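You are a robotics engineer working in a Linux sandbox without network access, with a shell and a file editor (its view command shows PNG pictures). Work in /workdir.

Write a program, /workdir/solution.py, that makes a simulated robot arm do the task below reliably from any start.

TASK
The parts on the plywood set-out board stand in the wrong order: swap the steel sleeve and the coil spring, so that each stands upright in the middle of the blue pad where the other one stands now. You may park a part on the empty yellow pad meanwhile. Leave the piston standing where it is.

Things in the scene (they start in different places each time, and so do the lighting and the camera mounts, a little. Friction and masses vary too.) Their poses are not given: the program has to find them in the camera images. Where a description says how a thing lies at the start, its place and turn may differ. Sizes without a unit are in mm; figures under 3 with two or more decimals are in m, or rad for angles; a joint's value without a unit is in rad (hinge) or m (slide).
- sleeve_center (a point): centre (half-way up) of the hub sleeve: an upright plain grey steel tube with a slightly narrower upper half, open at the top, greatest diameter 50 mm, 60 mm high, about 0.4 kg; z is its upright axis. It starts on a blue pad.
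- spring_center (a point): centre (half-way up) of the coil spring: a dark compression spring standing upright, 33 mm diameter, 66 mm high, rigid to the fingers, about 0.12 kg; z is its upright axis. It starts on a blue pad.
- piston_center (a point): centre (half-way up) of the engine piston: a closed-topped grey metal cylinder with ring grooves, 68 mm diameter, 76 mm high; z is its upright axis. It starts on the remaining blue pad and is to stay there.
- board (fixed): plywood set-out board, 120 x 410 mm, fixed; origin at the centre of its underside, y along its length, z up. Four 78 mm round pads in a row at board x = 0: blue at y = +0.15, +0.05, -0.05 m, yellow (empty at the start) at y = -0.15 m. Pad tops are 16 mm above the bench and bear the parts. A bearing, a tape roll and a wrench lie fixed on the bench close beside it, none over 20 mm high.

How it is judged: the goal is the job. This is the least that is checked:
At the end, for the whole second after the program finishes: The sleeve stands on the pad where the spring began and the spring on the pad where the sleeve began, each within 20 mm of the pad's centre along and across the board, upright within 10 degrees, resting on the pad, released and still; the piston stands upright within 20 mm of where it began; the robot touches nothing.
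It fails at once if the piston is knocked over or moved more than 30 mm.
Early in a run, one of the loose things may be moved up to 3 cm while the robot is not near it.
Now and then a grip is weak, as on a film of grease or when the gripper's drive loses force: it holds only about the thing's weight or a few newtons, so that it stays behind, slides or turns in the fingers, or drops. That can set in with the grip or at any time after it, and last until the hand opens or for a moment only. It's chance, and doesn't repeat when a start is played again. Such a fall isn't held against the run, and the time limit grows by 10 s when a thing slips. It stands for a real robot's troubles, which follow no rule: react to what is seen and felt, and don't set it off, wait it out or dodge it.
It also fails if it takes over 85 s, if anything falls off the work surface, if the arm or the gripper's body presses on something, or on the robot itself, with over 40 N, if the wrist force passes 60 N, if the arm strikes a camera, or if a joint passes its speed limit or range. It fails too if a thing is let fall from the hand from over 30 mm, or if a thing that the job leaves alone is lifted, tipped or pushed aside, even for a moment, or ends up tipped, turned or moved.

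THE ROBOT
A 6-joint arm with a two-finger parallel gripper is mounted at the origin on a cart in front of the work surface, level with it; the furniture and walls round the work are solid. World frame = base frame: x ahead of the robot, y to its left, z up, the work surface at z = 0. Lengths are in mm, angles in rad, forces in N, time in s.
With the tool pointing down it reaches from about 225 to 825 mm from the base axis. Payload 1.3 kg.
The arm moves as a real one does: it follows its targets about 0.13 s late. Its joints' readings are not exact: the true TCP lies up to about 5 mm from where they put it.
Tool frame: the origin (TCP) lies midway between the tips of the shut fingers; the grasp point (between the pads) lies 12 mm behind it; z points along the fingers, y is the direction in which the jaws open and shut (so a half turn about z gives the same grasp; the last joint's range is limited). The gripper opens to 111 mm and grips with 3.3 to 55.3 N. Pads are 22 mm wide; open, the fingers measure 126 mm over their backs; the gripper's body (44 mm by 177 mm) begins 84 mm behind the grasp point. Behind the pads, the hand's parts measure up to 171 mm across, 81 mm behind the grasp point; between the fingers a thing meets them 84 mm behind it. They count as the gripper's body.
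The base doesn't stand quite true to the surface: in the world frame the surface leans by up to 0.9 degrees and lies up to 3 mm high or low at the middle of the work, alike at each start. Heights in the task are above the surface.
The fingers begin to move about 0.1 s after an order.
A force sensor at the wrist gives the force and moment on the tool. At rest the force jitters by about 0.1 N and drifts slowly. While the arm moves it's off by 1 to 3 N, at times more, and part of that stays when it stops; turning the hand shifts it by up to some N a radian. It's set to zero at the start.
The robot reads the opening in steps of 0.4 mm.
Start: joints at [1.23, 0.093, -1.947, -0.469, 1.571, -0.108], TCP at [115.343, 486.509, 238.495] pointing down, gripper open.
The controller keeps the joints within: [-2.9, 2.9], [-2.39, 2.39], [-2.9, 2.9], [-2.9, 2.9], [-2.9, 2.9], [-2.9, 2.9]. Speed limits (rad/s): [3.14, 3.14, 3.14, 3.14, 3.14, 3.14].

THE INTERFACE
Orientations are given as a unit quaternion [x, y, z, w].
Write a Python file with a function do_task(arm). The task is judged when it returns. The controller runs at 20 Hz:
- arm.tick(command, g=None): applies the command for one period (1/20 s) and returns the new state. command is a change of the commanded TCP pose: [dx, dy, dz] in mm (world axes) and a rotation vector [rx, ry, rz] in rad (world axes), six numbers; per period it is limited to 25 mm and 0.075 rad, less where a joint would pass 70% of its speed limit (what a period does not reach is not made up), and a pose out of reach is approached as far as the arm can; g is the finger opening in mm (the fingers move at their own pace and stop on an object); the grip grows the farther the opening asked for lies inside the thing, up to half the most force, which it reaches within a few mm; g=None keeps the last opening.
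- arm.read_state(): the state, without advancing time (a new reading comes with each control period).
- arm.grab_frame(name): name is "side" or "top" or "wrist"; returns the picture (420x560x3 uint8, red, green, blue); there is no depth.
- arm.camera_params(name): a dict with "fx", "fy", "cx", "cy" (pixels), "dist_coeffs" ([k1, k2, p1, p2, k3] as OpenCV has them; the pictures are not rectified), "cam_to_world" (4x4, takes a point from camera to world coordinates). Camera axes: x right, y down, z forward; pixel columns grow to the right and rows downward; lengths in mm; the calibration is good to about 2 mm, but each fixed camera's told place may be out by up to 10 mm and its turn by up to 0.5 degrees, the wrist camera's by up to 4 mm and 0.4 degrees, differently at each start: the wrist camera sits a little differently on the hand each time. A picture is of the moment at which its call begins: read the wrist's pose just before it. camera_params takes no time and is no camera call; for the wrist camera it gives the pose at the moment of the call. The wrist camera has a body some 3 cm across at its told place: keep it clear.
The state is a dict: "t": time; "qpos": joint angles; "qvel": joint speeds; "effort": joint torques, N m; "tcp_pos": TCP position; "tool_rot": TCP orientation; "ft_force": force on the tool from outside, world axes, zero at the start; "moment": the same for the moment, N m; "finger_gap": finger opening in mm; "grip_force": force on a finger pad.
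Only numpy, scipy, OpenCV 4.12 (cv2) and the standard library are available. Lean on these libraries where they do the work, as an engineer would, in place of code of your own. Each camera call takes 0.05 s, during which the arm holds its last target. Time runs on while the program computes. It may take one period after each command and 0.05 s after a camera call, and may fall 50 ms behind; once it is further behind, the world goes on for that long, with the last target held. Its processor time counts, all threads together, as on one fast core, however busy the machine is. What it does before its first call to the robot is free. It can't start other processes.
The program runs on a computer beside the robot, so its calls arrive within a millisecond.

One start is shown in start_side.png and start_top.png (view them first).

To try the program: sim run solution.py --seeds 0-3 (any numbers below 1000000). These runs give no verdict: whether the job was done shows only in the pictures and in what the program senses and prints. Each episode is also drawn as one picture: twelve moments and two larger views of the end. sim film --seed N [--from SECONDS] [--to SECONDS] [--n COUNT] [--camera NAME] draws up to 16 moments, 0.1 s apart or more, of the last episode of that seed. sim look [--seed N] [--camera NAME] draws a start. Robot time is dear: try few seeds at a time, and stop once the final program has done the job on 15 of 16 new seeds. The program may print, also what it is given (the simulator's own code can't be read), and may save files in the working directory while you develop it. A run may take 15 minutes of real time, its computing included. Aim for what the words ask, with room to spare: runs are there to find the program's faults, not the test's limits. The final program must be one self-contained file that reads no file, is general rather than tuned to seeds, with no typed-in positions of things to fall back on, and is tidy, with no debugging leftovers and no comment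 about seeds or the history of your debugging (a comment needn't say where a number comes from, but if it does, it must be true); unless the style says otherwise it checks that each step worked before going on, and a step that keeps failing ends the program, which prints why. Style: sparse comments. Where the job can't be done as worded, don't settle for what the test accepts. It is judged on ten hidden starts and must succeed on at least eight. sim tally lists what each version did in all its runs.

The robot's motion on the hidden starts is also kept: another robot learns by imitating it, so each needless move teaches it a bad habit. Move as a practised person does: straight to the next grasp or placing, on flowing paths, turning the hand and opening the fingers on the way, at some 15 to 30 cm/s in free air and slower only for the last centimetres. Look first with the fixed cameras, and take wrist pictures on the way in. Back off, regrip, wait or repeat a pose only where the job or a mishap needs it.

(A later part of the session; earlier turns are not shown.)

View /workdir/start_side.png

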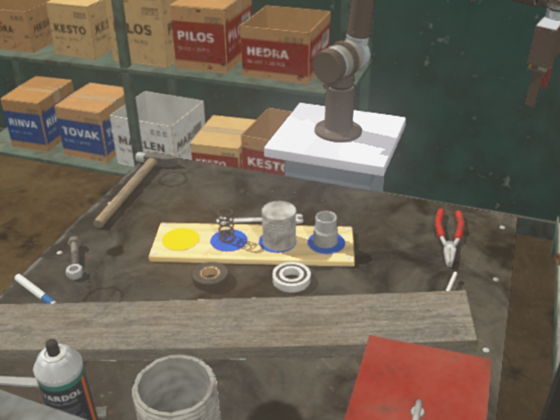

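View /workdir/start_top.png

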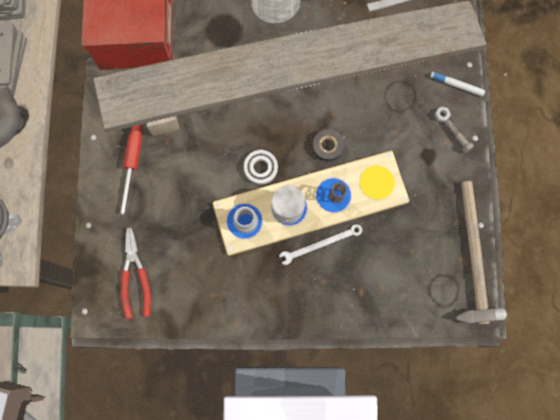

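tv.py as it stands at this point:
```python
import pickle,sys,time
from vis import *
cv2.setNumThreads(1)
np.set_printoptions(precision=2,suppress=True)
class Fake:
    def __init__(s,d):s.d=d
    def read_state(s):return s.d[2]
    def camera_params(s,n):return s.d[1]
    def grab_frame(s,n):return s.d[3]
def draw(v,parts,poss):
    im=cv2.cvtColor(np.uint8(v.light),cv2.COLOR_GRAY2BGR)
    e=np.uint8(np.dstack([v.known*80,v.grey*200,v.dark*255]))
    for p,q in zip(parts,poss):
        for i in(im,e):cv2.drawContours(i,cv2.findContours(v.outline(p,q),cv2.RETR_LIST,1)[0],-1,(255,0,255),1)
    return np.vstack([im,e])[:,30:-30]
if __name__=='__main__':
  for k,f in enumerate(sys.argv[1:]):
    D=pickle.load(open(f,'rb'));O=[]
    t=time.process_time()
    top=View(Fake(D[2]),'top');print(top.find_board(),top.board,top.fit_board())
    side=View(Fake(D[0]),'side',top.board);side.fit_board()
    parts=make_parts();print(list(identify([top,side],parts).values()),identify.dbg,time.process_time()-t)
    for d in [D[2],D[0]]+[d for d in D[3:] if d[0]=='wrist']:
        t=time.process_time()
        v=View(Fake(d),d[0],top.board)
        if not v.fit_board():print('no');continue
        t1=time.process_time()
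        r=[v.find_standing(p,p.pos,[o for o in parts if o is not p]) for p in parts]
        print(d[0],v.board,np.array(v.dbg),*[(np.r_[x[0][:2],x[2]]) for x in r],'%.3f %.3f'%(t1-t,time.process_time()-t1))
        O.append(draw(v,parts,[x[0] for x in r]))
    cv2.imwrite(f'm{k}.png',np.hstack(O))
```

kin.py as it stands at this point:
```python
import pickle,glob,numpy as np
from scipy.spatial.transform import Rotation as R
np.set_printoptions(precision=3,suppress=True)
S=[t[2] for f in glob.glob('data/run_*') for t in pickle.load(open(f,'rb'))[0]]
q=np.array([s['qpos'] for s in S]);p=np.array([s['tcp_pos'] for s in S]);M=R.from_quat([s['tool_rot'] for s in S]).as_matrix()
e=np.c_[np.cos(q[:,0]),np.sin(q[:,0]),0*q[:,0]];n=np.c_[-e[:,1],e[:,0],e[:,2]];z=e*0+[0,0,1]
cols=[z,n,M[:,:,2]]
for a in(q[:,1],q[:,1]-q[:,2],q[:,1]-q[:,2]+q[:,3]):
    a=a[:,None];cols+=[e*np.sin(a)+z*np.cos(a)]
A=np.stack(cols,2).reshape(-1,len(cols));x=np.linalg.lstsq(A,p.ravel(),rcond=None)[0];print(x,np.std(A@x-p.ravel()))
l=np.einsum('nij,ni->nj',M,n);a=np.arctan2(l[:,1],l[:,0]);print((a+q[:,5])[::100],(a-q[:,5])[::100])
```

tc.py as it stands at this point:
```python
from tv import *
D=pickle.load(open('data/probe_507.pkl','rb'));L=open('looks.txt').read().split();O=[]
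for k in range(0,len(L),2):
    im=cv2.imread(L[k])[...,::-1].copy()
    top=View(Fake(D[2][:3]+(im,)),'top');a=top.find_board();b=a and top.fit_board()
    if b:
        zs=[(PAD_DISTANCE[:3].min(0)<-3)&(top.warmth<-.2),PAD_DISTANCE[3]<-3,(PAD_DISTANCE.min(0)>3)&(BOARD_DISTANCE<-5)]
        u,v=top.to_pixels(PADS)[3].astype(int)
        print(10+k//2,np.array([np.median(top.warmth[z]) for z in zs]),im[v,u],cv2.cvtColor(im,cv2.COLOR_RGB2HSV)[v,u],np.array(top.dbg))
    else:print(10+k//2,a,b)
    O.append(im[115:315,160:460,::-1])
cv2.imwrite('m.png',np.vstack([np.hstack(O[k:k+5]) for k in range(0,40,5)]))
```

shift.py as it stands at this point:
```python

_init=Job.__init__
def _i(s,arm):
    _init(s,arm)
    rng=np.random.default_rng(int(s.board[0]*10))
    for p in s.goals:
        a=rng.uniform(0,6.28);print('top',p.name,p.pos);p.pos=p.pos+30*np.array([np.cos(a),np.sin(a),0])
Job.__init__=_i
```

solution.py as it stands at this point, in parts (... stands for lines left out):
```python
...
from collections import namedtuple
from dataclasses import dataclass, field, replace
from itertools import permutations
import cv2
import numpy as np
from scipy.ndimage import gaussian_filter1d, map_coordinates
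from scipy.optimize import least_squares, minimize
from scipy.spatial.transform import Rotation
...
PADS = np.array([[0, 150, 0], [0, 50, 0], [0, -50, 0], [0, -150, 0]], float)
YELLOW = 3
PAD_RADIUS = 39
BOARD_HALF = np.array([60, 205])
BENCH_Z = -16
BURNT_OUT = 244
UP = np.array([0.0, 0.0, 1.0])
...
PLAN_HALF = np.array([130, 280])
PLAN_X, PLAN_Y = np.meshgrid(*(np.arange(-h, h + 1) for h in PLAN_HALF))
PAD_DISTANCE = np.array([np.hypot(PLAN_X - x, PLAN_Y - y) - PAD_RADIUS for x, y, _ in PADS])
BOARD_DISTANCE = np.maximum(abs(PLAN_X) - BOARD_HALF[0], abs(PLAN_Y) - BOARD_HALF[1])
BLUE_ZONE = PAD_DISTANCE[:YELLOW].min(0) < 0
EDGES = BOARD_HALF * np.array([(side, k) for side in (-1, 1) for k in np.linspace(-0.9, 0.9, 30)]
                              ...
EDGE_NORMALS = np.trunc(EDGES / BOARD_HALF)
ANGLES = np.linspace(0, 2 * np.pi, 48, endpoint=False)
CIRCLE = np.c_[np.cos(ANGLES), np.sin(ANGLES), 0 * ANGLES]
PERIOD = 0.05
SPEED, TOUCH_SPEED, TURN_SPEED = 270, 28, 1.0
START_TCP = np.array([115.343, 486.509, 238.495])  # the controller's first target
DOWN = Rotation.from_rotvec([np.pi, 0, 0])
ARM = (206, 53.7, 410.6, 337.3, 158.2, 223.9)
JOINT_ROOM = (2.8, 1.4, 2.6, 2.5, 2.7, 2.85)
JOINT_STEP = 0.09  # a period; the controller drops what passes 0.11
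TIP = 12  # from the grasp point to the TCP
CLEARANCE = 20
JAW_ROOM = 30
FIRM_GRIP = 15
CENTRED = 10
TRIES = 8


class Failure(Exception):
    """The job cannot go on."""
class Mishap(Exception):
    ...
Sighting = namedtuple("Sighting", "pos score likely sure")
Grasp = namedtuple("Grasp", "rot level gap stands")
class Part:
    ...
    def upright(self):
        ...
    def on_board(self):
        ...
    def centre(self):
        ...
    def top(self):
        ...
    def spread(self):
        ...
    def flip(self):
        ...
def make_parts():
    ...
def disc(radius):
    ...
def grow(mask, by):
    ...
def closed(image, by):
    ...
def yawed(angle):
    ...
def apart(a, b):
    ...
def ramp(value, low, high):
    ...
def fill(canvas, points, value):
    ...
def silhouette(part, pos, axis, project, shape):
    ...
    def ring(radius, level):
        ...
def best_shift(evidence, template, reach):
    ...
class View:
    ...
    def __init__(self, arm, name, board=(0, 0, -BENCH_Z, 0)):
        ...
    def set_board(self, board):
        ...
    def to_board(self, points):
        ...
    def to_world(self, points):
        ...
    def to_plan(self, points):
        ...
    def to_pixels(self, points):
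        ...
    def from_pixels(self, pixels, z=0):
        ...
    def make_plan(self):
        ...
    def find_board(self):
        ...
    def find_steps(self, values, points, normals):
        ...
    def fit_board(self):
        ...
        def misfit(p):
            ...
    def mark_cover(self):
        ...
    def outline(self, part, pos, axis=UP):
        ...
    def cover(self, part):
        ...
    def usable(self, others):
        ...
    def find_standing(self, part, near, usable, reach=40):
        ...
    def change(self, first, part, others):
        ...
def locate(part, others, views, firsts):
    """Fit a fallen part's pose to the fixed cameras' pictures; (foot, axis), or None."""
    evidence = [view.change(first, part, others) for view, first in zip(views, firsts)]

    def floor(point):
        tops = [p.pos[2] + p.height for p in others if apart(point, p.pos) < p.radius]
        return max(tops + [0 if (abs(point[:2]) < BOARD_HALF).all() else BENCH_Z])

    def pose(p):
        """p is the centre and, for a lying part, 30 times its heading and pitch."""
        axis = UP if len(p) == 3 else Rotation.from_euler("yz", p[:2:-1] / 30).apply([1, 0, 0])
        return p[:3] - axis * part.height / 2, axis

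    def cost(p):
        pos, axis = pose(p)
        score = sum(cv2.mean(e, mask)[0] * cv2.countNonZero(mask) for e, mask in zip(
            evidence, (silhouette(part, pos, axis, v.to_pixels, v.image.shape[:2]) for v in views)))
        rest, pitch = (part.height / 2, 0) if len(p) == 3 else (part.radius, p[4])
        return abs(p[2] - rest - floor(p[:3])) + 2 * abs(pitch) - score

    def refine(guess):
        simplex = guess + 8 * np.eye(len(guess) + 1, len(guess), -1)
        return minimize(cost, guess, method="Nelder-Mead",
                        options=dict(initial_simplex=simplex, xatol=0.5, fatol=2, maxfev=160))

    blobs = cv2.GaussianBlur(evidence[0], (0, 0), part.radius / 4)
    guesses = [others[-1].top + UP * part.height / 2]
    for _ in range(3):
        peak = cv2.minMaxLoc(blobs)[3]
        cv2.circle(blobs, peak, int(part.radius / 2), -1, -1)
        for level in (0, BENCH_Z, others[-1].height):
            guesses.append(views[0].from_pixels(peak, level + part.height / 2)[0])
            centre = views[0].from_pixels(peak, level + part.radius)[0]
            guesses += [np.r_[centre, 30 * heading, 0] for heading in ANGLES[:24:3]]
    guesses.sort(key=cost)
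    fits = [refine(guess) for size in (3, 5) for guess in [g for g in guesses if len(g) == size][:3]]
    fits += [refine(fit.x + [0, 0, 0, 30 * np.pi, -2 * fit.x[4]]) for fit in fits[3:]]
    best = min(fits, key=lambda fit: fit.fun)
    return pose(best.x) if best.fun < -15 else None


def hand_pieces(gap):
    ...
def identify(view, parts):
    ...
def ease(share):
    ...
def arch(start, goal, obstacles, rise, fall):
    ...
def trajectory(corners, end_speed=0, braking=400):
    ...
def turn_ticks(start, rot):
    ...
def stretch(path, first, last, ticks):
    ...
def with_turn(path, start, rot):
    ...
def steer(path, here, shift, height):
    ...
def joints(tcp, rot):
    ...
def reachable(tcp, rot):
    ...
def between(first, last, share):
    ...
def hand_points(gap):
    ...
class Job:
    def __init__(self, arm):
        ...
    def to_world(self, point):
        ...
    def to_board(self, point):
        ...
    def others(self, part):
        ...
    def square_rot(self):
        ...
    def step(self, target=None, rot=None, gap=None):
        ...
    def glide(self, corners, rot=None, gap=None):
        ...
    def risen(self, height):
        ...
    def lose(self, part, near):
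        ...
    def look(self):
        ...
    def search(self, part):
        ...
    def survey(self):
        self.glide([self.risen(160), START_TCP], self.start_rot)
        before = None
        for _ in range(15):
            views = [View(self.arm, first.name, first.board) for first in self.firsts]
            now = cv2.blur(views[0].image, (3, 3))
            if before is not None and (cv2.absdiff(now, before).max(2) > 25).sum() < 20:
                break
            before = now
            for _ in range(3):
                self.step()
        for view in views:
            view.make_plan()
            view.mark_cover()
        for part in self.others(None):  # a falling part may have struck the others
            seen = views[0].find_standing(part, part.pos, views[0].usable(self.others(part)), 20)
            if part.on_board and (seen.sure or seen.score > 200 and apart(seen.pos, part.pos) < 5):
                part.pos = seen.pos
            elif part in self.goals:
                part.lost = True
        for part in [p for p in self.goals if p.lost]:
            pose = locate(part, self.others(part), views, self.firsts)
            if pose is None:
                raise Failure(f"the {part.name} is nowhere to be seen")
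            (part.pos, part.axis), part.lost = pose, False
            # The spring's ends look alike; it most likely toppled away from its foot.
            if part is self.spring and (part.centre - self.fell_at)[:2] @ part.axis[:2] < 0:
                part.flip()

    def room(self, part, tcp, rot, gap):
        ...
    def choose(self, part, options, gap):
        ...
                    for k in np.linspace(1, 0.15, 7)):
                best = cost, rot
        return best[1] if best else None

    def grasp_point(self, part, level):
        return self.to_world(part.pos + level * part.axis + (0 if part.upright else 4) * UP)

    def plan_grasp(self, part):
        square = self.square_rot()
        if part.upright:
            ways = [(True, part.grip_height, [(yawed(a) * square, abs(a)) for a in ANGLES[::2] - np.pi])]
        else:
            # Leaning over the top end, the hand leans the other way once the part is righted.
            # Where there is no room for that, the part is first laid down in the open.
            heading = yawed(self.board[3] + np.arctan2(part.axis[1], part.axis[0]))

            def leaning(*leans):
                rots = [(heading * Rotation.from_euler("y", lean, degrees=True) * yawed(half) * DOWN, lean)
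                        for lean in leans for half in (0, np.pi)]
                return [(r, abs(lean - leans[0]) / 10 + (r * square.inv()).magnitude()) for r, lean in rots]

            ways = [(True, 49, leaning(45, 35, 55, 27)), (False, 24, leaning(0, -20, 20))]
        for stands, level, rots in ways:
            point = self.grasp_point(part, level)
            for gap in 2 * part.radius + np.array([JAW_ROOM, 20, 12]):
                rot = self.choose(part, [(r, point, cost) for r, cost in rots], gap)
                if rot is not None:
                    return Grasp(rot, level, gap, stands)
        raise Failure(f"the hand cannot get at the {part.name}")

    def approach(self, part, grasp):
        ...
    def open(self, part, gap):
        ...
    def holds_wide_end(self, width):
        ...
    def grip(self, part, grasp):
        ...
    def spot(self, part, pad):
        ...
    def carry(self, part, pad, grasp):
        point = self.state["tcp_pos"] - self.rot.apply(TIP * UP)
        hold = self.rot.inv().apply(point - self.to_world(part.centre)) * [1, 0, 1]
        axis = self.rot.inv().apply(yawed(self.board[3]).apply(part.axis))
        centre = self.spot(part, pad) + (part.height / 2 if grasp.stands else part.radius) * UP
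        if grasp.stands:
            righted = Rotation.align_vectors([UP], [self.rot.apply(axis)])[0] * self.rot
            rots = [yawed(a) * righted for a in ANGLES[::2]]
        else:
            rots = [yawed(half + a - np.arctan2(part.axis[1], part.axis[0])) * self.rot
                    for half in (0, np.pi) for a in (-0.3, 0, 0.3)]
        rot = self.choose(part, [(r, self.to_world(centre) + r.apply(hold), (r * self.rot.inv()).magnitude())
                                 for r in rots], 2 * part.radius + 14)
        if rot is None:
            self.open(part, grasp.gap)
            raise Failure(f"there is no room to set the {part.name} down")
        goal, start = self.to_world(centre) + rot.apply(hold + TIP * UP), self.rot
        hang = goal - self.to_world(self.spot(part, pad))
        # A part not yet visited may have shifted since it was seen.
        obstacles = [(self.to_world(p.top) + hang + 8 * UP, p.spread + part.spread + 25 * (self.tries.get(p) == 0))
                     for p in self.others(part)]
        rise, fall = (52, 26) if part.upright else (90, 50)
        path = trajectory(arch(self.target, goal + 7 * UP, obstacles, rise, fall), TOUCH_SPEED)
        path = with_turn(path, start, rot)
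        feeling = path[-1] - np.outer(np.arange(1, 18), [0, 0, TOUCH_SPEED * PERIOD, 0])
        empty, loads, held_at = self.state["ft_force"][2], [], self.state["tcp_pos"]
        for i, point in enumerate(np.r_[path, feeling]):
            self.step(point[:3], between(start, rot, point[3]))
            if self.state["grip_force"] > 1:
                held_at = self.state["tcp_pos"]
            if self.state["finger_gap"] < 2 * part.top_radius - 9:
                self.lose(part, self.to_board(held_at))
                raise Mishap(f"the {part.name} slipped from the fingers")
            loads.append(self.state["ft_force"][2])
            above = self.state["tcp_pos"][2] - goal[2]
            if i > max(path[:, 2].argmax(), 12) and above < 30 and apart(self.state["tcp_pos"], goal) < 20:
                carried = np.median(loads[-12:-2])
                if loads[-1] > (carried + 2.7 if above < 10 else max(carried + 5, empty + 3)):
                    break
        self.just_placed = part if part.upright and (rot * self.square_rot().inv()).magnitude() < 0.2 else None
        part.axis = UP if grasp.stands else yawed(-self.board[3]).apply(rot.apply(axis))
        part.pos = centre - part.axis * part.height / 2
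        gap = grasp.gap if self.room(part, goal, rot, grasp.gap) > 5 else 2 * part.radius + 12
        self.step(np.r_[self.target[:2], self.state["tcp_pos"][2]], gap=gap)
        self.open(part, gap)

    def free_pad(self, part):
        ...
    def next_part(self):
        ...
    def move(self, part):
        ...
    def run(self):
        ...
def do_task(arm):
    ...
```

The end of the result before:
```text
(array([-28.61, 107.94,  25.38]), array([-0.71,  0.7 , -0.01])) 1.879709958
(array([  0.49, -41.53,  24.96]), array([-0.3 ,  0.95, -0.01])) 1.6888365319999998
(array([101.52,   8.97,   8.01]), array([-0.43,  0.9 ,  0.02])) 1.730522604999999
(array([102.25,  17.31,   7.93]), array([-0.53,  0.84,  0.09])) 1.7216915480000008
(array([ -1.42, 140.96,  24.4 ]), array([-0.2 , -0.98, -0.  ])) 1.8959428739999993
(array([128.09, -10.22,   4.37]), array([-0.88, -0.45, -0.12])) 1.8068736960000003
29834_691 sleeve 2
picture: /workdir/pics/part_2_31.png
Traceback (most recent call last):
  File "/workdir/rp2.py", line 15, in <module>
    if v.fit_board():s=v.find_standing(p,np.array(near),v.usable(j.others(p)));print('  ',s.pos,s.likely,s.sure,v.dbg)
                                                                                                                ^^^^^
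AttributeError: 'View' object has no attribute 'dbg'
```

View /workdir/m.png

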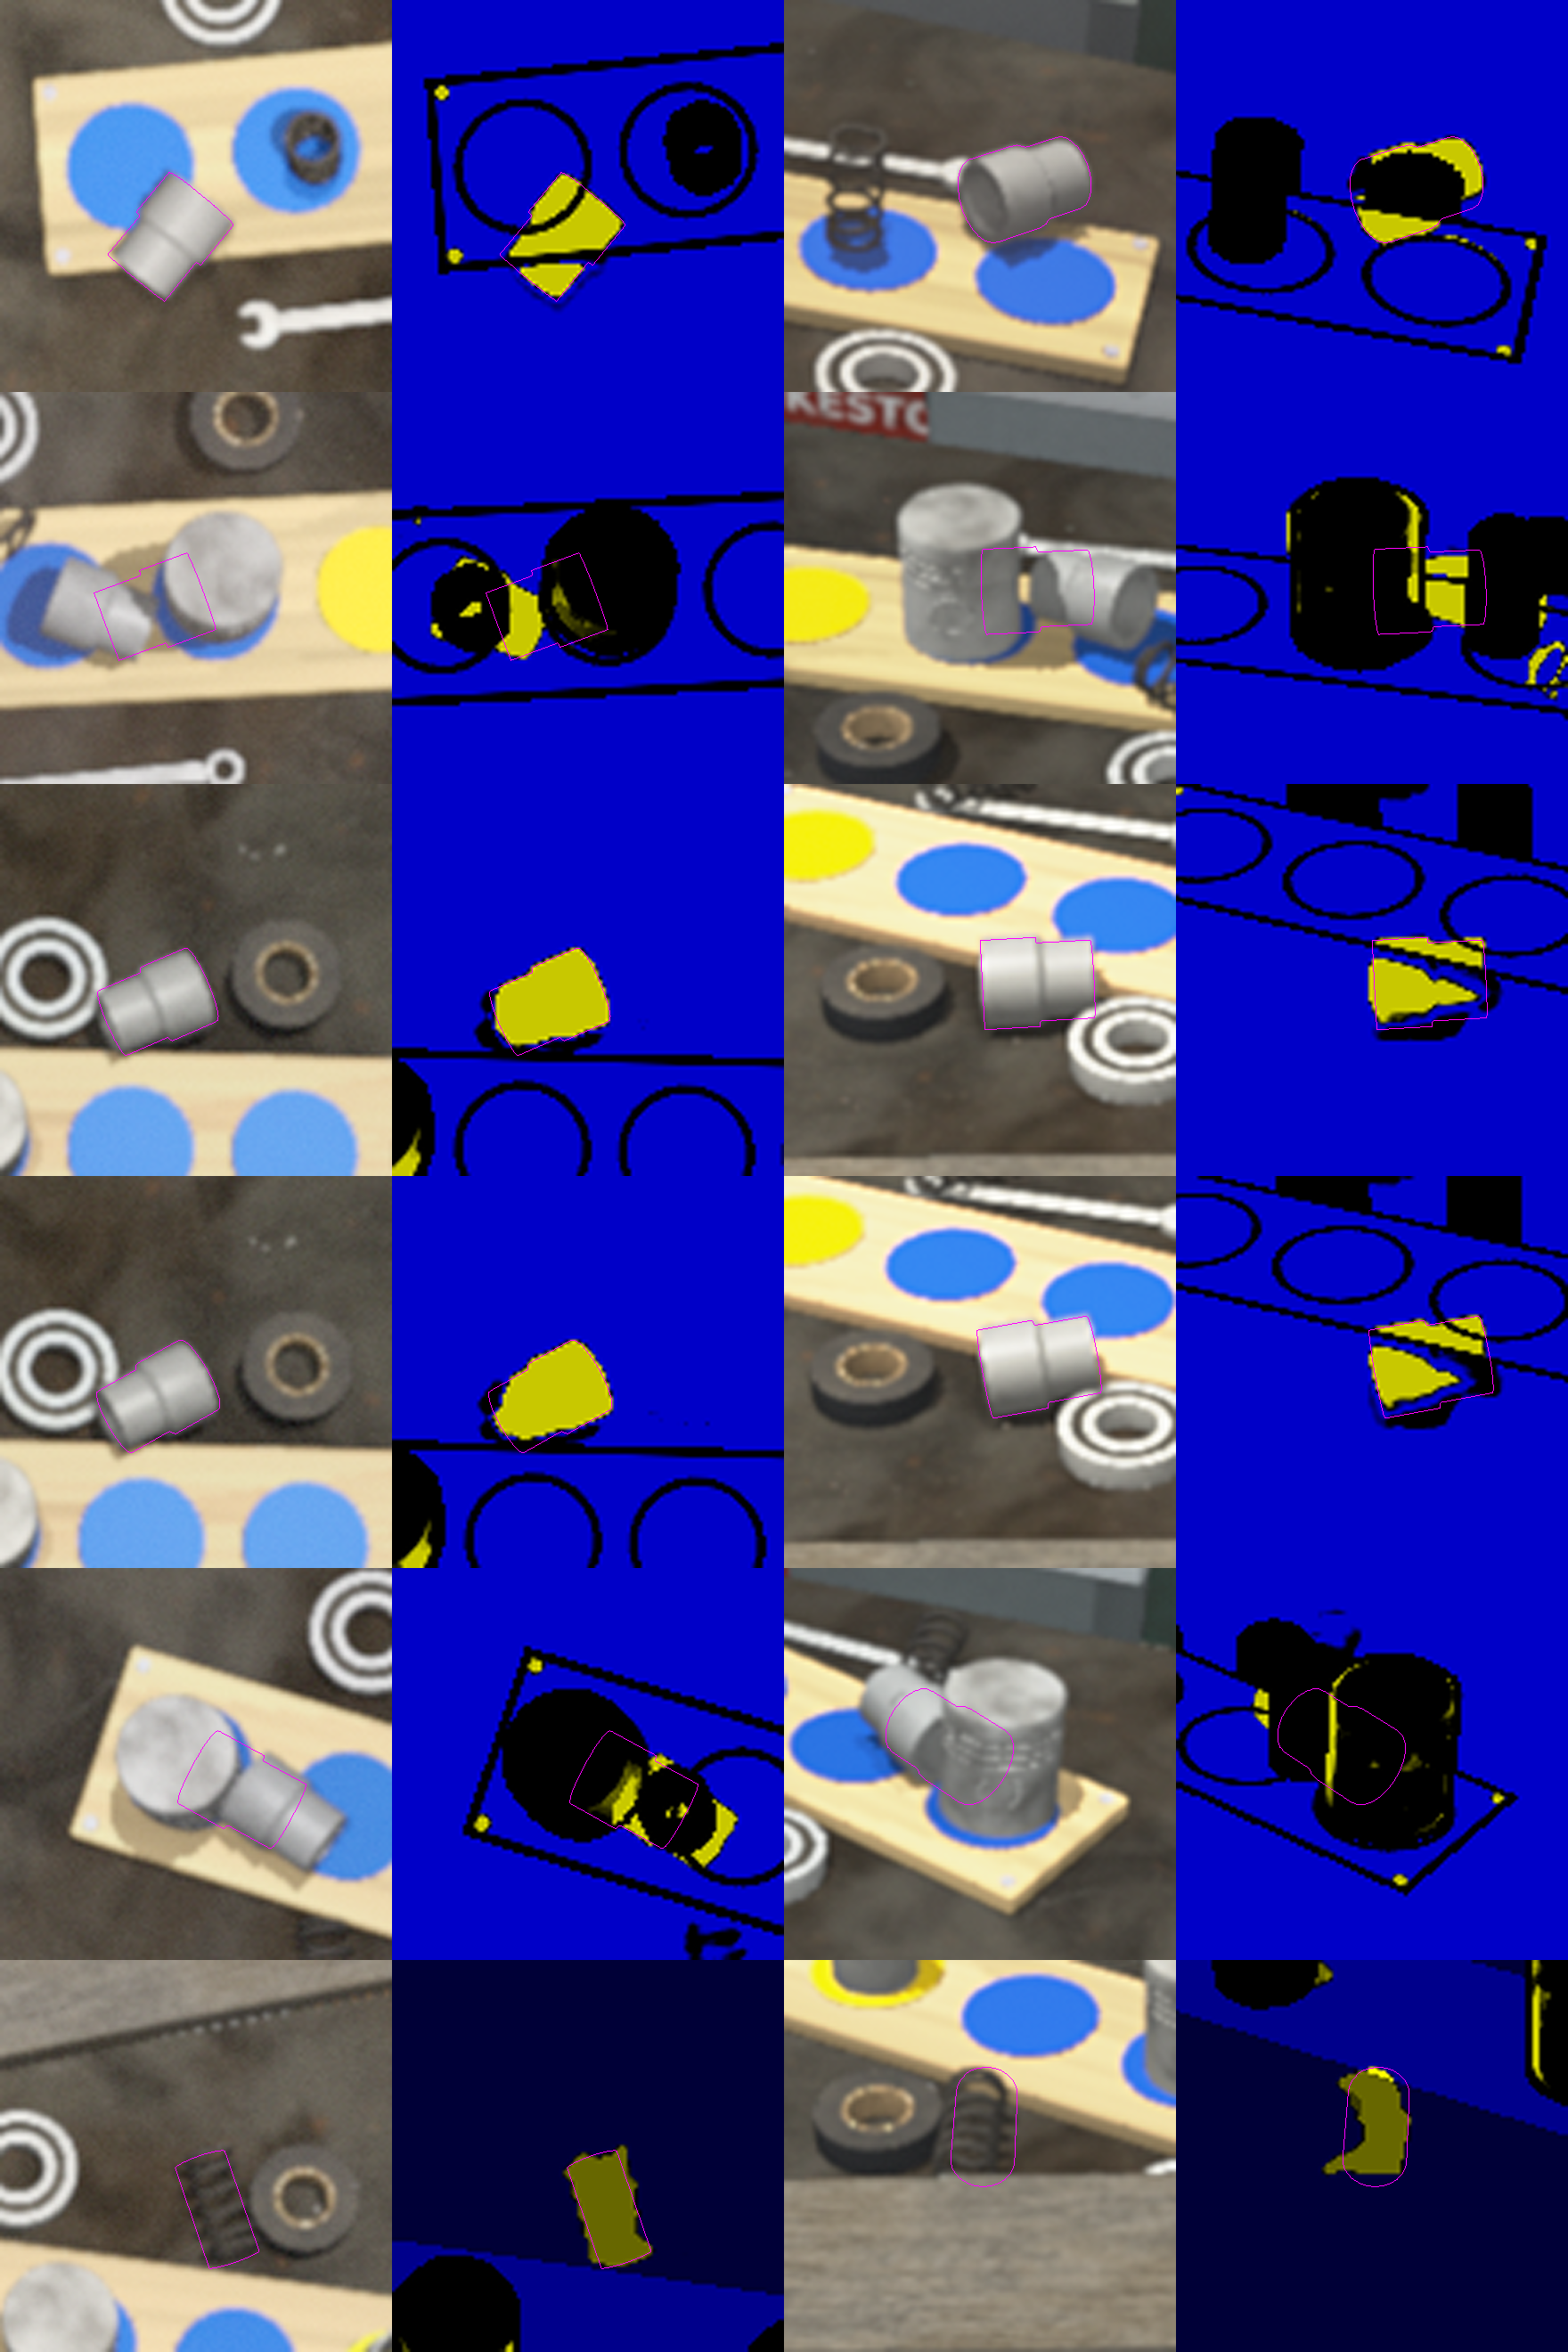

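```bash
cd /workdir; python3 - <<'E'
s=open('solution.py').read()
def rep(a,b):
    global s
    assert s.count(a)==1,(a,s.count(a))
    s=s.replace(a,b)
i=s.index("        for part in self.others(None):  # a falling");j=s.index("            pose = locate(")
s=s[:i]+'''        self.sleeve.lost = self.spring.lost = True  # the one may have struck the other
        for part in (self.sleeve, self.spring):
'''+s[j:]
rep("if apart(point, p.pos) < p.radius]","\n                if p.upright and apart(point, p.pos) < p.radius + part.radius - 8]")
rep("for p in others \n","for p in others\n")
rep('''            # The spring's ends''','''            if part.on_board:
                seen = views[0].find_standing(part, part.pos, views[0].usable(self.others(part)), 6)
                part.pos = seen.pos if seen.likely else part.pos
            # The spring's ends''')
open('solution.py','w').write(s)
E
cat > tsv.py <<'E'
import pickle,glob
exec(open('solution.py').read())
from tv import Fake
np.set_printoptions(precision=2,suppress=True,linewidth=200)
O=[]
for f in sorted(glob.glob('data/run_*')):
    D=pickle.load(open(f,'rb'))[1]
    ts=[d[2]['t'] for d in D if d[0]=='side'];ts=[t for t,u in zip(ts,ts[1:]+[999]) if u-t>2 and t>1]
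    for t in ts:
        class A(Fake):
            T=.5
            def camera_params(s,n):s.d=[d for d in D if d[0]==n and d[2]['t']<=s.T][-1];return s.d[1]
            def tick(s,*a):return s.d[2]
        a=A(D[0]);j=Job(a);a.T=t
        try:j.survey()
        except Failure as e:print(e)
        print(f,t,j.sleeve.centre,j.sleeve.axis,j.spring.centre,j.spring.axis)
        v=View(a,'top',j.firsts[0].board);c=v.to_pixels(np.zeros((1,3)))[0].astype(int)-[130,90]
        im=cv2.resize(v.image[c[1]:c[1]+180,c[0]:c[0]+260,::-1],None,fx=2,fy=2,interpolation=2)
        for p,col in((j.sleeve,(0,255,0)),(j.spring,(255,0,255))):cv2.drawContours(im,cv2.findContours(silhouette(p,p.pos,p.axis,lambda q:(v.to_pixels(q)-c+.25)*2,(360,520)),0,1)[0],-1,col,1)
        O.append(im)
while len(O)%3:O.append(O[0]*0)
cv2.imwrite('m.png',np.vstack([np.hstack(O[k:k+3]) for k in range(0,len(O),3)]))
E
cat > dry.py <<'E'
import pickle,collections
exec(open('solution.py').read())
from tv import Fake
D=pickle.load(open('data/probe_507.pkl','rb'))
class A(Fake):
    def camera_params(s,n):s.d=[d for d in D if d[0]==n][0];return s.d[1]
    def tick(s,c,g=None):
        s.p=s.p+c[:3];s.r=Rotation.from_rotvec(c[3:])*s.r;s.log.append((np.linalg.norm(c[:3]),np.linalg.norm(c[3:]),*abs(joints(s.p,s.r))))
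        if g is not None:s.g=g
        w=s.w
        return dict(t=0,tcp_pos=s.p,ft_force=np.zeros(3),finger_gap=max(s.g,w),grip_force=27*(s.g<w))
rng=np.random.default_rng(0);C=collections.Counter();M=[]
a=A(D[0]);j0=Job(a);import copy
for n in range(160):
    a.p=START_TCP;a.r=j0.rot;a.g=111;a.log=[]
    j=copy.copy(j0);j.parts=j.sleeve,j.spring,j.piston=make_parts();h=rng.permutation(3)
    for p,k in zip(j.parts,h):p.pos=PADS[k]+np.r_[rng.uniform(-1,1,2)*(7 if p is j.piston else 20),0]
    j.goals={j.sleeve:h[1],j.spring:h[0]};j.tries=dict.fromkeys(j.goals,0);j.board_seen=True
    j.board=np.array([rng.uniform(420,620),rng.uniform(-120,80),16,rng.uniform(-.35,.35)])
    j.look=lambda:list(j.parts)
    if n>=30:
        p=j.parts[n%2]
        while 1:
            c=np.array([rng.uniform(-100,100),rng.uniform(-200,200),p.radius]);t=rng.uniform(0,6.28)
            if all(apart(c,o.pos)>o.radius+p.height/2+1 for o in j.others(p)):break
        p.axis=np.array([np.cos(t),np.sin(t),0]);p.pos=c-p.axis*p.height/2
    mv=j.move
    def m(p):a.w=2*p.top_radius;mv(p)
    j.move=m
    try:j.run();C[n>=30,sum(j.tries.values())]+=1
    except Failure as e:C[str(e)]+=1
    L=np.array(a.log or [[0]*8]);M.append(np.r_[L.max(0),-L[:,4].min() if a.log else -9,len(L)/20])
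print(C);print(np.max(M[:30],0).round(2),np.max(M,0).round(2))
E
python3 tsv.py & python3 dry.py; wait
```

View /workdir/m.png

```text
data/run_27541_294.pkl 9.8083 [-8.79 18.1  25.29] [-0.36 -0.93 -0.06] [55.15 88.51 13.41] [ 0.58  0.81 -0.06]
data/run_27890_542.pkl 8.1 [-50.04 128.93  25.04] [-0.71  0.7  -0.01] [-6.33 39.8  33.  ] [0. 0. 1.]
data/run_28093_393.pkl 6.7 [-13.09 -47.92  30.  ] [0. 0. 1.] [-101.23   33.69    1.66] [-0.94 -0.31 -0.12]
data/run_28093_393.pkl 19.175 [-13.06  86.8   26.57] [-0.36 -0.93  0.08] [-101.82   34.1     0.22] [-0.95 -0.31  0.  ]
data/run_28449_1146.pkl 10.85 [88.54 36.01  8.63] [-0.43  0.9   0.02] [-109.23  -86.46    0.91] [-0.93  0.37 -0.  ]
data/run_28449_1146.pkl 26.7167 [86.28 42.56 10.63] [-0.53  0.84  0.09] [-109.41  -86.4     0.64] [-0.92  0.39  0.01]
data/run_29834_691.pkl 6.45 [  7.02 148.26  30.  ] [0. 0. 1.] [  1.07 -47.45  33.  ] [0. 0. 1.]
data/run_29834_691.pkl 20.7833 [   1.57 -158.07   30.  ] [0. 0. 1.] [ 20.77 -80.3   16.06] [ 0.19 -0.98  0.03]
data/run_30161_665.pkl 13.65 [   6.42 -148.95   30.  ] [0. 0. 1.] [ 98.93 -25.15   0.41] [0.88 0.45 0.12]
the sleeve is nowhere to be seen
data/run_31309_476.pkl 7.8 [  9.78 -55.87  30.  ] [0. 0. 1.] [ 19.51 166.59  33.  ] [0. 0. 1.]
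data/run_31497_203.pkl 9.65 [-10.97 -57.35  30.  ] [0. 0. 1.] [-59.54 100.12  16.18] [-0.98  0.18 -0.01]
Counter({(True, 3): 105, (False, 3): 30, (True, 4): 19, 'the spring is not in its place after 8 tries': 2, 'the sleeve is not in its place after 8 tries': 2, 'the hand cannot get at the spring': 1, 'the hand cannot get at the sleeve': 1})
[13.5   0.02  1.23  0.82  2.47  1.35  1.57  2.33 -1.48 16.4 ] [13.5   0.05  1.23  1.15  2.74  2.52  2.67  2.85 -0.59 33.9 ]
```

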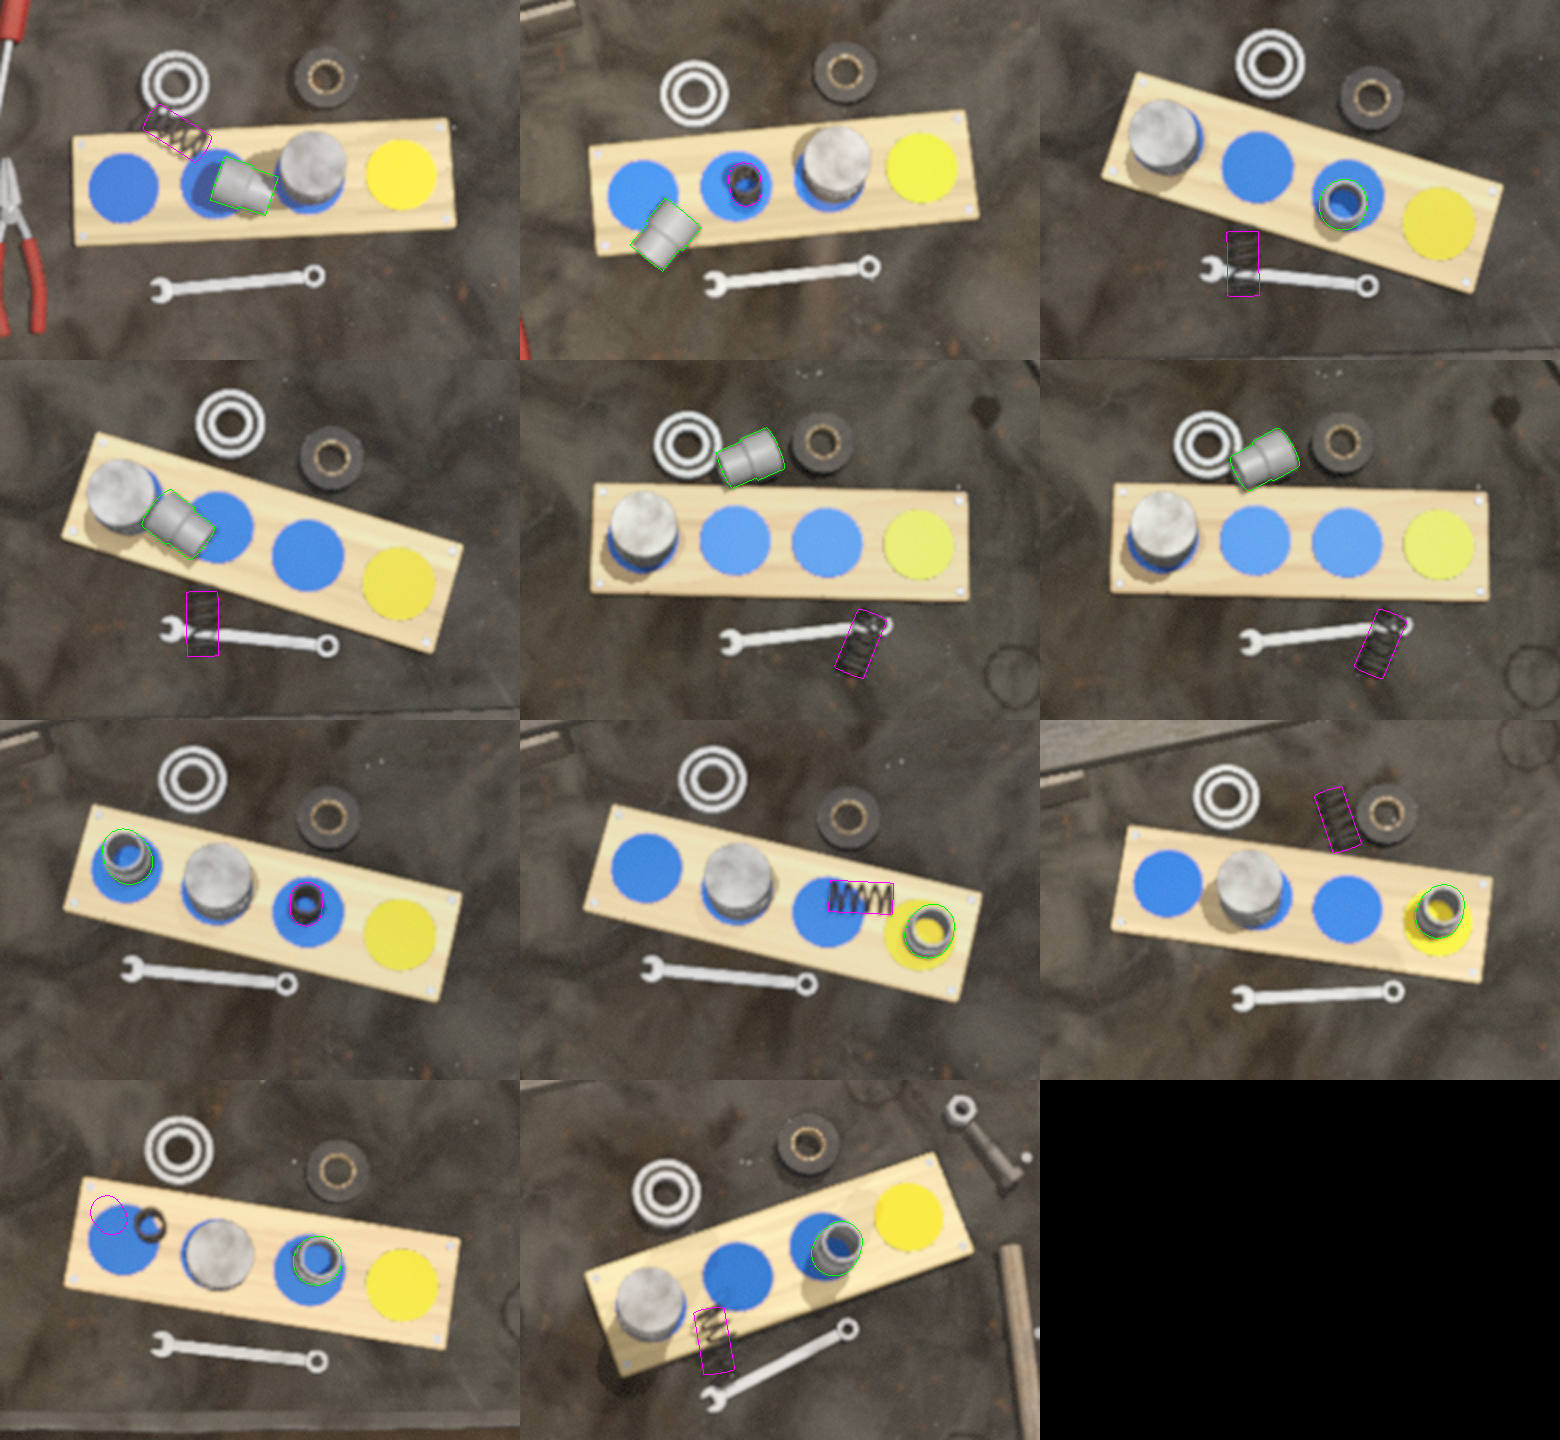

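```bash
cd /workdir; python3 - <<'E'
s=open('solution.py').read()
def rep(a,b):
    global s
    assert s.count(a)==1,(a,s.count(a))
    s=s.replace(a,b)
def span(a,b,new):
    global s
    i=s.index(a);j=s.index(b,i);s=s[:i]+new+s[j:]
rep('''    guesses = [others[-1].top + UP * part.height / 2]
''','''    feet = [views[0].find_standing(part, pad, views[0].usable(others), 52).pos for pad in PADS]
    guesses = [foot + UP * part.height / 2 for foot in feet + [piston.top]]
''')
rep("others[-1].height)","piston.height)")
rep("    evidence = [view.change(first, part, others)","    piston = others[-1]\n    evidence = [view.change(first, part, others)")
span("    def plan_grasp","        for stands, level, rots in ways",'''    def leaning(self, axis, leans):
        """(rot, cost) of hands astride a lying part's world axis, leaning so many degrees over its top end."""
        heading = yawed(np.arctan2(axis[1], axis[0]))
        rots = [(heading * Rotation.from_euler("y", lean, degrees=True) * yawed(half) * DOWN, lean)
                for lean in leans for half in (0, np.pi)]
        return [(r, abs(lean - leans[0]) / 10 + (r * self.square_rot().inv()).magnitude()) for r, lean in rots]

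    def can_right(self, part, centre, axis):
        point = self.to_world(centre) + (RIGHTING_LEVEL - part.height / 2) * axis
        options = [(rot, point, cost) for rot, cost in self.leaning(axis, RIGHTING_LEANS[:2])]
        return self.choose(part, options, 2 * part.radius + JAW_ROOM) is not None

    def plan_grasp(self, part):
        if part.upright:
            ways = [(True, part.grip_height, [(yawed(a) * self.square_rot(), abs(a)) for a in ANGLES[::2] - np.pi])]
        else:
            # Where there is no room to right the part, it is first laid down in the open.
            axis = yawed(self.board[3]).apply(part.axis)
            ways = [(True, RIGHTING_LEVEL, self.leaning(axis, RIGHTING_LEANS)),
                    (False, 24, self.leaning(axis, (0, -20, 20)))]
''')
span("            rots = [yawed(half + a","        rot = self.choose(part, [(r, self.to_world(centre)",'''            rots = [yawed(a) * self.rot for a in ANGLES[::4]]
            rots = [r for r in rots if self.can_right(part, centre, r.apply(axis))] or rots
''')
rep("FIRM_GRIP =","RIGHTING_LEVEL, RIGHTING_LEANS = 49, (45, 35, 55, 27)\nFIRM_GRIP =")
open('solution.py','w').write(s)
s=open('shift.py').read()
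s=s.replace("for p in s.goals:","for p in [s.next_part()]:")
open('shift.py','w').write(s)
E
python3 tsv.py | grep -E "nowhere|31309" & python3 dry.py; wait
(cat solution.py trace.py shift.py hook.py harness.py; echo "SALT=2;DELAY=(11,22)") > dev.py; sim run dev.py --seeds 28-31
```

```text
data/run_31309_476.pkl 7.8 [ 10.38 -56.15  30.  ] [0. 0. 1.] [ 16.15 122.78  33.  ] [0. 0. 1.]
Counter({(True, 3): 105, (False, 3): 30, (True, 4): 23, 'the hand cannot get at the spring': 1, 'the hand cannot get at the sleeve': 1})
[13.5   0.02  1.23  0.82  2.47  1.35  1.57  2.33 -1.48 16.4 ] [13.5   0.05  1.23  1.15  2.74  2.52  2.67  2.85 -0.59 32.2 ]
seed 28: ran (32.77 s, 1.42 s of it while the program computed)
  peaks (forces smoothed over 0.04 s; joint_speed as a share of its limit): {'wrist_N': 8.98, 'joint_speed': 0.45}
  printed:
    top spring [-17.56  54.88   0.  ]
      look 2.20 piston[ -4.9 147.1]
      look 2.40 sleeve[-14.5 -48. ] spring[-17.7  55.5] piston[ -4.9 147.1]
      look 2.80 sleeve[-14.5 -48.9] spring[-17.7  55.5] piston[ -4.9 147.9]
      grip 3.75 ('spring', 32.7, 27.7)
      carry 4.30 [-20.79  48.93  81.24]
    Trying again: the spring slipped from the fingers.
      search 4.80 (array([-21.89,  52.52,  33.  ]), array([0., 0., 1.]))
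      look 4.90 sleeve[-14.5 -48. ] spring[-21.9  52.5] piston[ -4.9 147.9]
      look 5.15 sleeve[-14.5 -48. ] spring[-21.9  52.5] piston[ -4.9 147.1]
      grip 6.25 ('spring', 32.7, 27.7)
    INJECT 7.25 2 21
      carry 7.80 [  -0.28 -143.82   84.5 ]
    Trying again: the spring slipped from the fingers.
      search 12.30 (array([ -22.16, -137.11,   15.91]), array([ 0.12, -0.99,  0.01]))
      look 16.57 sleeve[-13.2 -48.7] piston[ -4.9 150.5]
      look 16.82 sleeve[-14.1 -47.8] piston[ -4.9 151.3]
      look 17.12 sleeve[-13.2 -48.7] piston[ -5.7 151.3]
      grip 18.37 ('spring', 32.7, 27.5)
      carry 22.37 [  -1.51 -153.48   31.39]
      look 22.82 sleeve[-14.8 -48.7]
      look 23.42 sleeve[-14.8 -47.9] spring[   0.8 -156.8]
      look 24.07 sleeve[-13.9 -47.9] spring[   0.8 -156.8]
      grip 25.02 ('sleeve', 48.9, 27.7)
      carry 26.62 [ 2.17 50.43 19.78]
      look 27.12 sleeve[ 2.6 50. ] piston[ -4.9 147.1]
      look 27.77 sleeve[ 2.6 51.8] spring[  -0.  -156.8]
      look 28.02 spring[  -0. -155.]
      grip 28.97 ('spring', 32.7, 27.6)
      carry 30.62 [  2.07 -47.88  30.94]
      look 31.42 sleeve[ 2.6 50. ] spring[  0.9 -50. ]
    Done: the sleeve and the spring are swapped.
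    log 28093_629
seed 29: ran (61.08 s, 5.83 s of it while the program computed)
  peaks (forces smoothed over 0.04 s; joint_speed as a share of its limit): {'wrist_N': 53.24, 'joint_speed': 0.56}
  printed:
    top spring [ 19.51 166.59   0.  ]
      look 2.10 spring[ 20.2 166.5]
      look 2.35 spring[ 18.4 166.5]
      grip 3.30 ('spring', 32.7, 27.7)
    INJECT 3.8 1 11
      carry 4.35 [ 11.82  41.28 132.54]
    Trying again: the spring slipped from the fingers.
      search 7.85 (array([72.56, 74.24,  5.28]), array([ 0.41, -0.91, -0.06]))
      look 11.77 piston[-4.9 45.3]
      look 12.02 piston[-5.7 46.2]
      look 12.27 
      grip 13.72 ('spring', 38.4, 22.6)
    Trying again: the fingers missed the spring.
      search 18.22 (array([74.62, 70.79,  6.4 ]), array([ 0.42, -0.9 , -0.09]))
      look 22.14 piston[-10.9  43.6]
      look 22.39 
      look 22.54 
      grip 24.14 ('spring', 38.4, 21.4)
    Trying again: the fingers missed the spring.
      search 28.64 (array([75.36, 68.7 ,  6.04]), array([ 0.43, -0.89, -0.13]))
      look 32.62 piston[-10.9  42.7]
      look 32.82 
      look 33.07 
      grip 34.57 ('spring', 38.4, 21.8)
    Trying again: the fingers missed the spring.
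      search 39.07 (array([76.07, 67.53,  6.04]), array([ 0.47, -0.88, -0.13]))
      look 43.27 
      look 43.52 
      look 43.72 
      grip 45.12 ('spring', 38.4, 22.7)
      carry 49.37 [   2.86 -150.18   46.81]
      look 49.72 
      look 50.22 sleeve[  8.7 -57.2]
      look 51.37 sleeve[  8.7 -55.5] spring[  -4.4 -147.4] piston[-11.8  44.4]
      grip 52.32 ('sleeve', 48.6, 27.7)
      carry 54.62 [  1.38 149.55  20.8 ]
      look 55.07 sleeve[  4.3 151.7]
      look 56.07 spring[  -4.4 -149.1] piston[-10.9  44.4]
      look 56.37 spring[  -4.4 -146.5]
      grip 57.27 ('spring', 32.7, 27.7)
      carry 58.87 [  1.01 -49.91  31.09]
      look 59.67 spring[  1.8 -50. ] piston[-10.9  43.6]
    Done: the sleeve and the spring are swapped.
    log 31309_1194
seed 30: ran (39.74 s, 1.29 s of it while the program computed)
  peaks (forces smoothed over 0.04 s; joint_speed as a share of its limit): {'wrist_N': 50.15, 'joint_speed': 0.35}
  printed:
    top sleeve [-13.69 134.35   0.  ]
      look 1.70 
      look 1.95 sleeve[-14.3 132.9] spring[-10.   52.1]
      look 2.40 sleeve[-15.2 132.9] spring[-11.7  52.1]
      grip 3.30 ('sleeve', 48.9, 27.7)
    INJECT 4.1 1 17
      carry 4.70 [ -5.14 -62.03 120.18]
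    Trying again: the sleeve slipped from the fingers.
      search 8.55 (array([-80.75,   1.97,  13.21]), array([ 0.09,  1.  , -0.02]))
      look 11.94 
      look 12.24 
      look 12.54 
      grip 13.74 ('spring', 32.7, 30.3)
      carry 17.49 [  0.63 152.43  37.06]
      look 17.89 spring[  0.  133.7]
      look 19.34 spring[  0.  132.8]
      look 19.99 spring[  0.8 132.8]
      look 20.49 spring[  2.3 130.6]
      grip 21.99 ('sleeve', 57.7, 17.5)
    Trying again: the sleeve lies the other way round.
      look 22.04 
      look 24.64 spring[  1.5 135.8]
      grip 26.14 ('sleeve', 48.2, 27.3)
      carry 29.84 [-0.12 46.6  46.05]
      look 30.19 spring[ -0.8 132. ]
      look 30.44 sleeve[-5.7 37.7] spring[  0.  132.8]
      look 31.59 sleeve[-3.1 37.7] spring[  0.  132.8]
      grip 32.54 ('spring', 32.7, 27.7)
      carry 34.09 [  1.68 151.04  29.11]
      look 34.54 spring[  4.3 150.9]
      look 34.84 sleeve[-3.1 37.7] spring[  5.1 150.9]
      look 35.14 sleeve[-3.1 38.6] spring[  5.1 150.9]
      grip 36.09 ('sleeve', 48.9, 27.7)
      carry 37.54 [ 1.92 51.32 18.87]
      look 38.39 sleeve[ 0. 50.] spring[  5.1 150.9]
    Done: the sleeve and the spring are swapped.
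    log 27541_768
seed 31: ran (15.6 s)
  peaks (forces smoothed over 0.04 s; joint_speed as a share of its limit): {'wrist_N': 6.63, 'joint_speed': 0.26}
  printed:
    top spring [-18.54  31.46   0.  ]
      look 2.65 spring[-18.   32.4] piston[  1.9 143.2]
      look 2.80 sleeve[-10.6 -66.6] spring[-18.   32.4] piston[  1.9 144.1]
      grip 3.95 ('spring', 32.7, 27.7)
      carry 6.45 [   1.34 -149.62   25.93]
      look 6.95 sleeve[-10.6 -65.8] spring[   6.  -151.7]
      look 7.15 sleeve[-10.6 -65.8] spring[   6.  -150.8]
      look 7.45 sleeve[-10.6 -65.8] spring[   6.  -151.7]
      grip 8.40 ('sleeve', 48.9, 27.7)
      carry 10.05 [ 2.07 51.08 20.15]
      look 10.50 sleeve[ 3.4 49.1] piston[  1.1 144.1]
      look 11.15 sleeve[ 4.3 49.1] spring[   6.  -151.7]
      look 11.45 spring[   5.1 -150.8]
      grip 12.35 ('spring', 32.7, 27.7)
    INJECT 13.15 3 17
      carry 13.60 [ -1.88 -48.45  51.61]
      look 14.25 sleeve[ 4.3 48.2] spring[ -1.8 -47.4]
    Done: the sleeve and the spring are swapped.
    log 28449_286
seed 28 drawn, picture: /workdir/pics/film_22_28.png
seed 29 drawn, picture: /workdir/pics/film_22_29.png
seed 30 drawn, picture: /workdir/pics/film_22_30.png
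seed 31 drawn, picture: /workdir/pics/film_22_31.png
4 run
```

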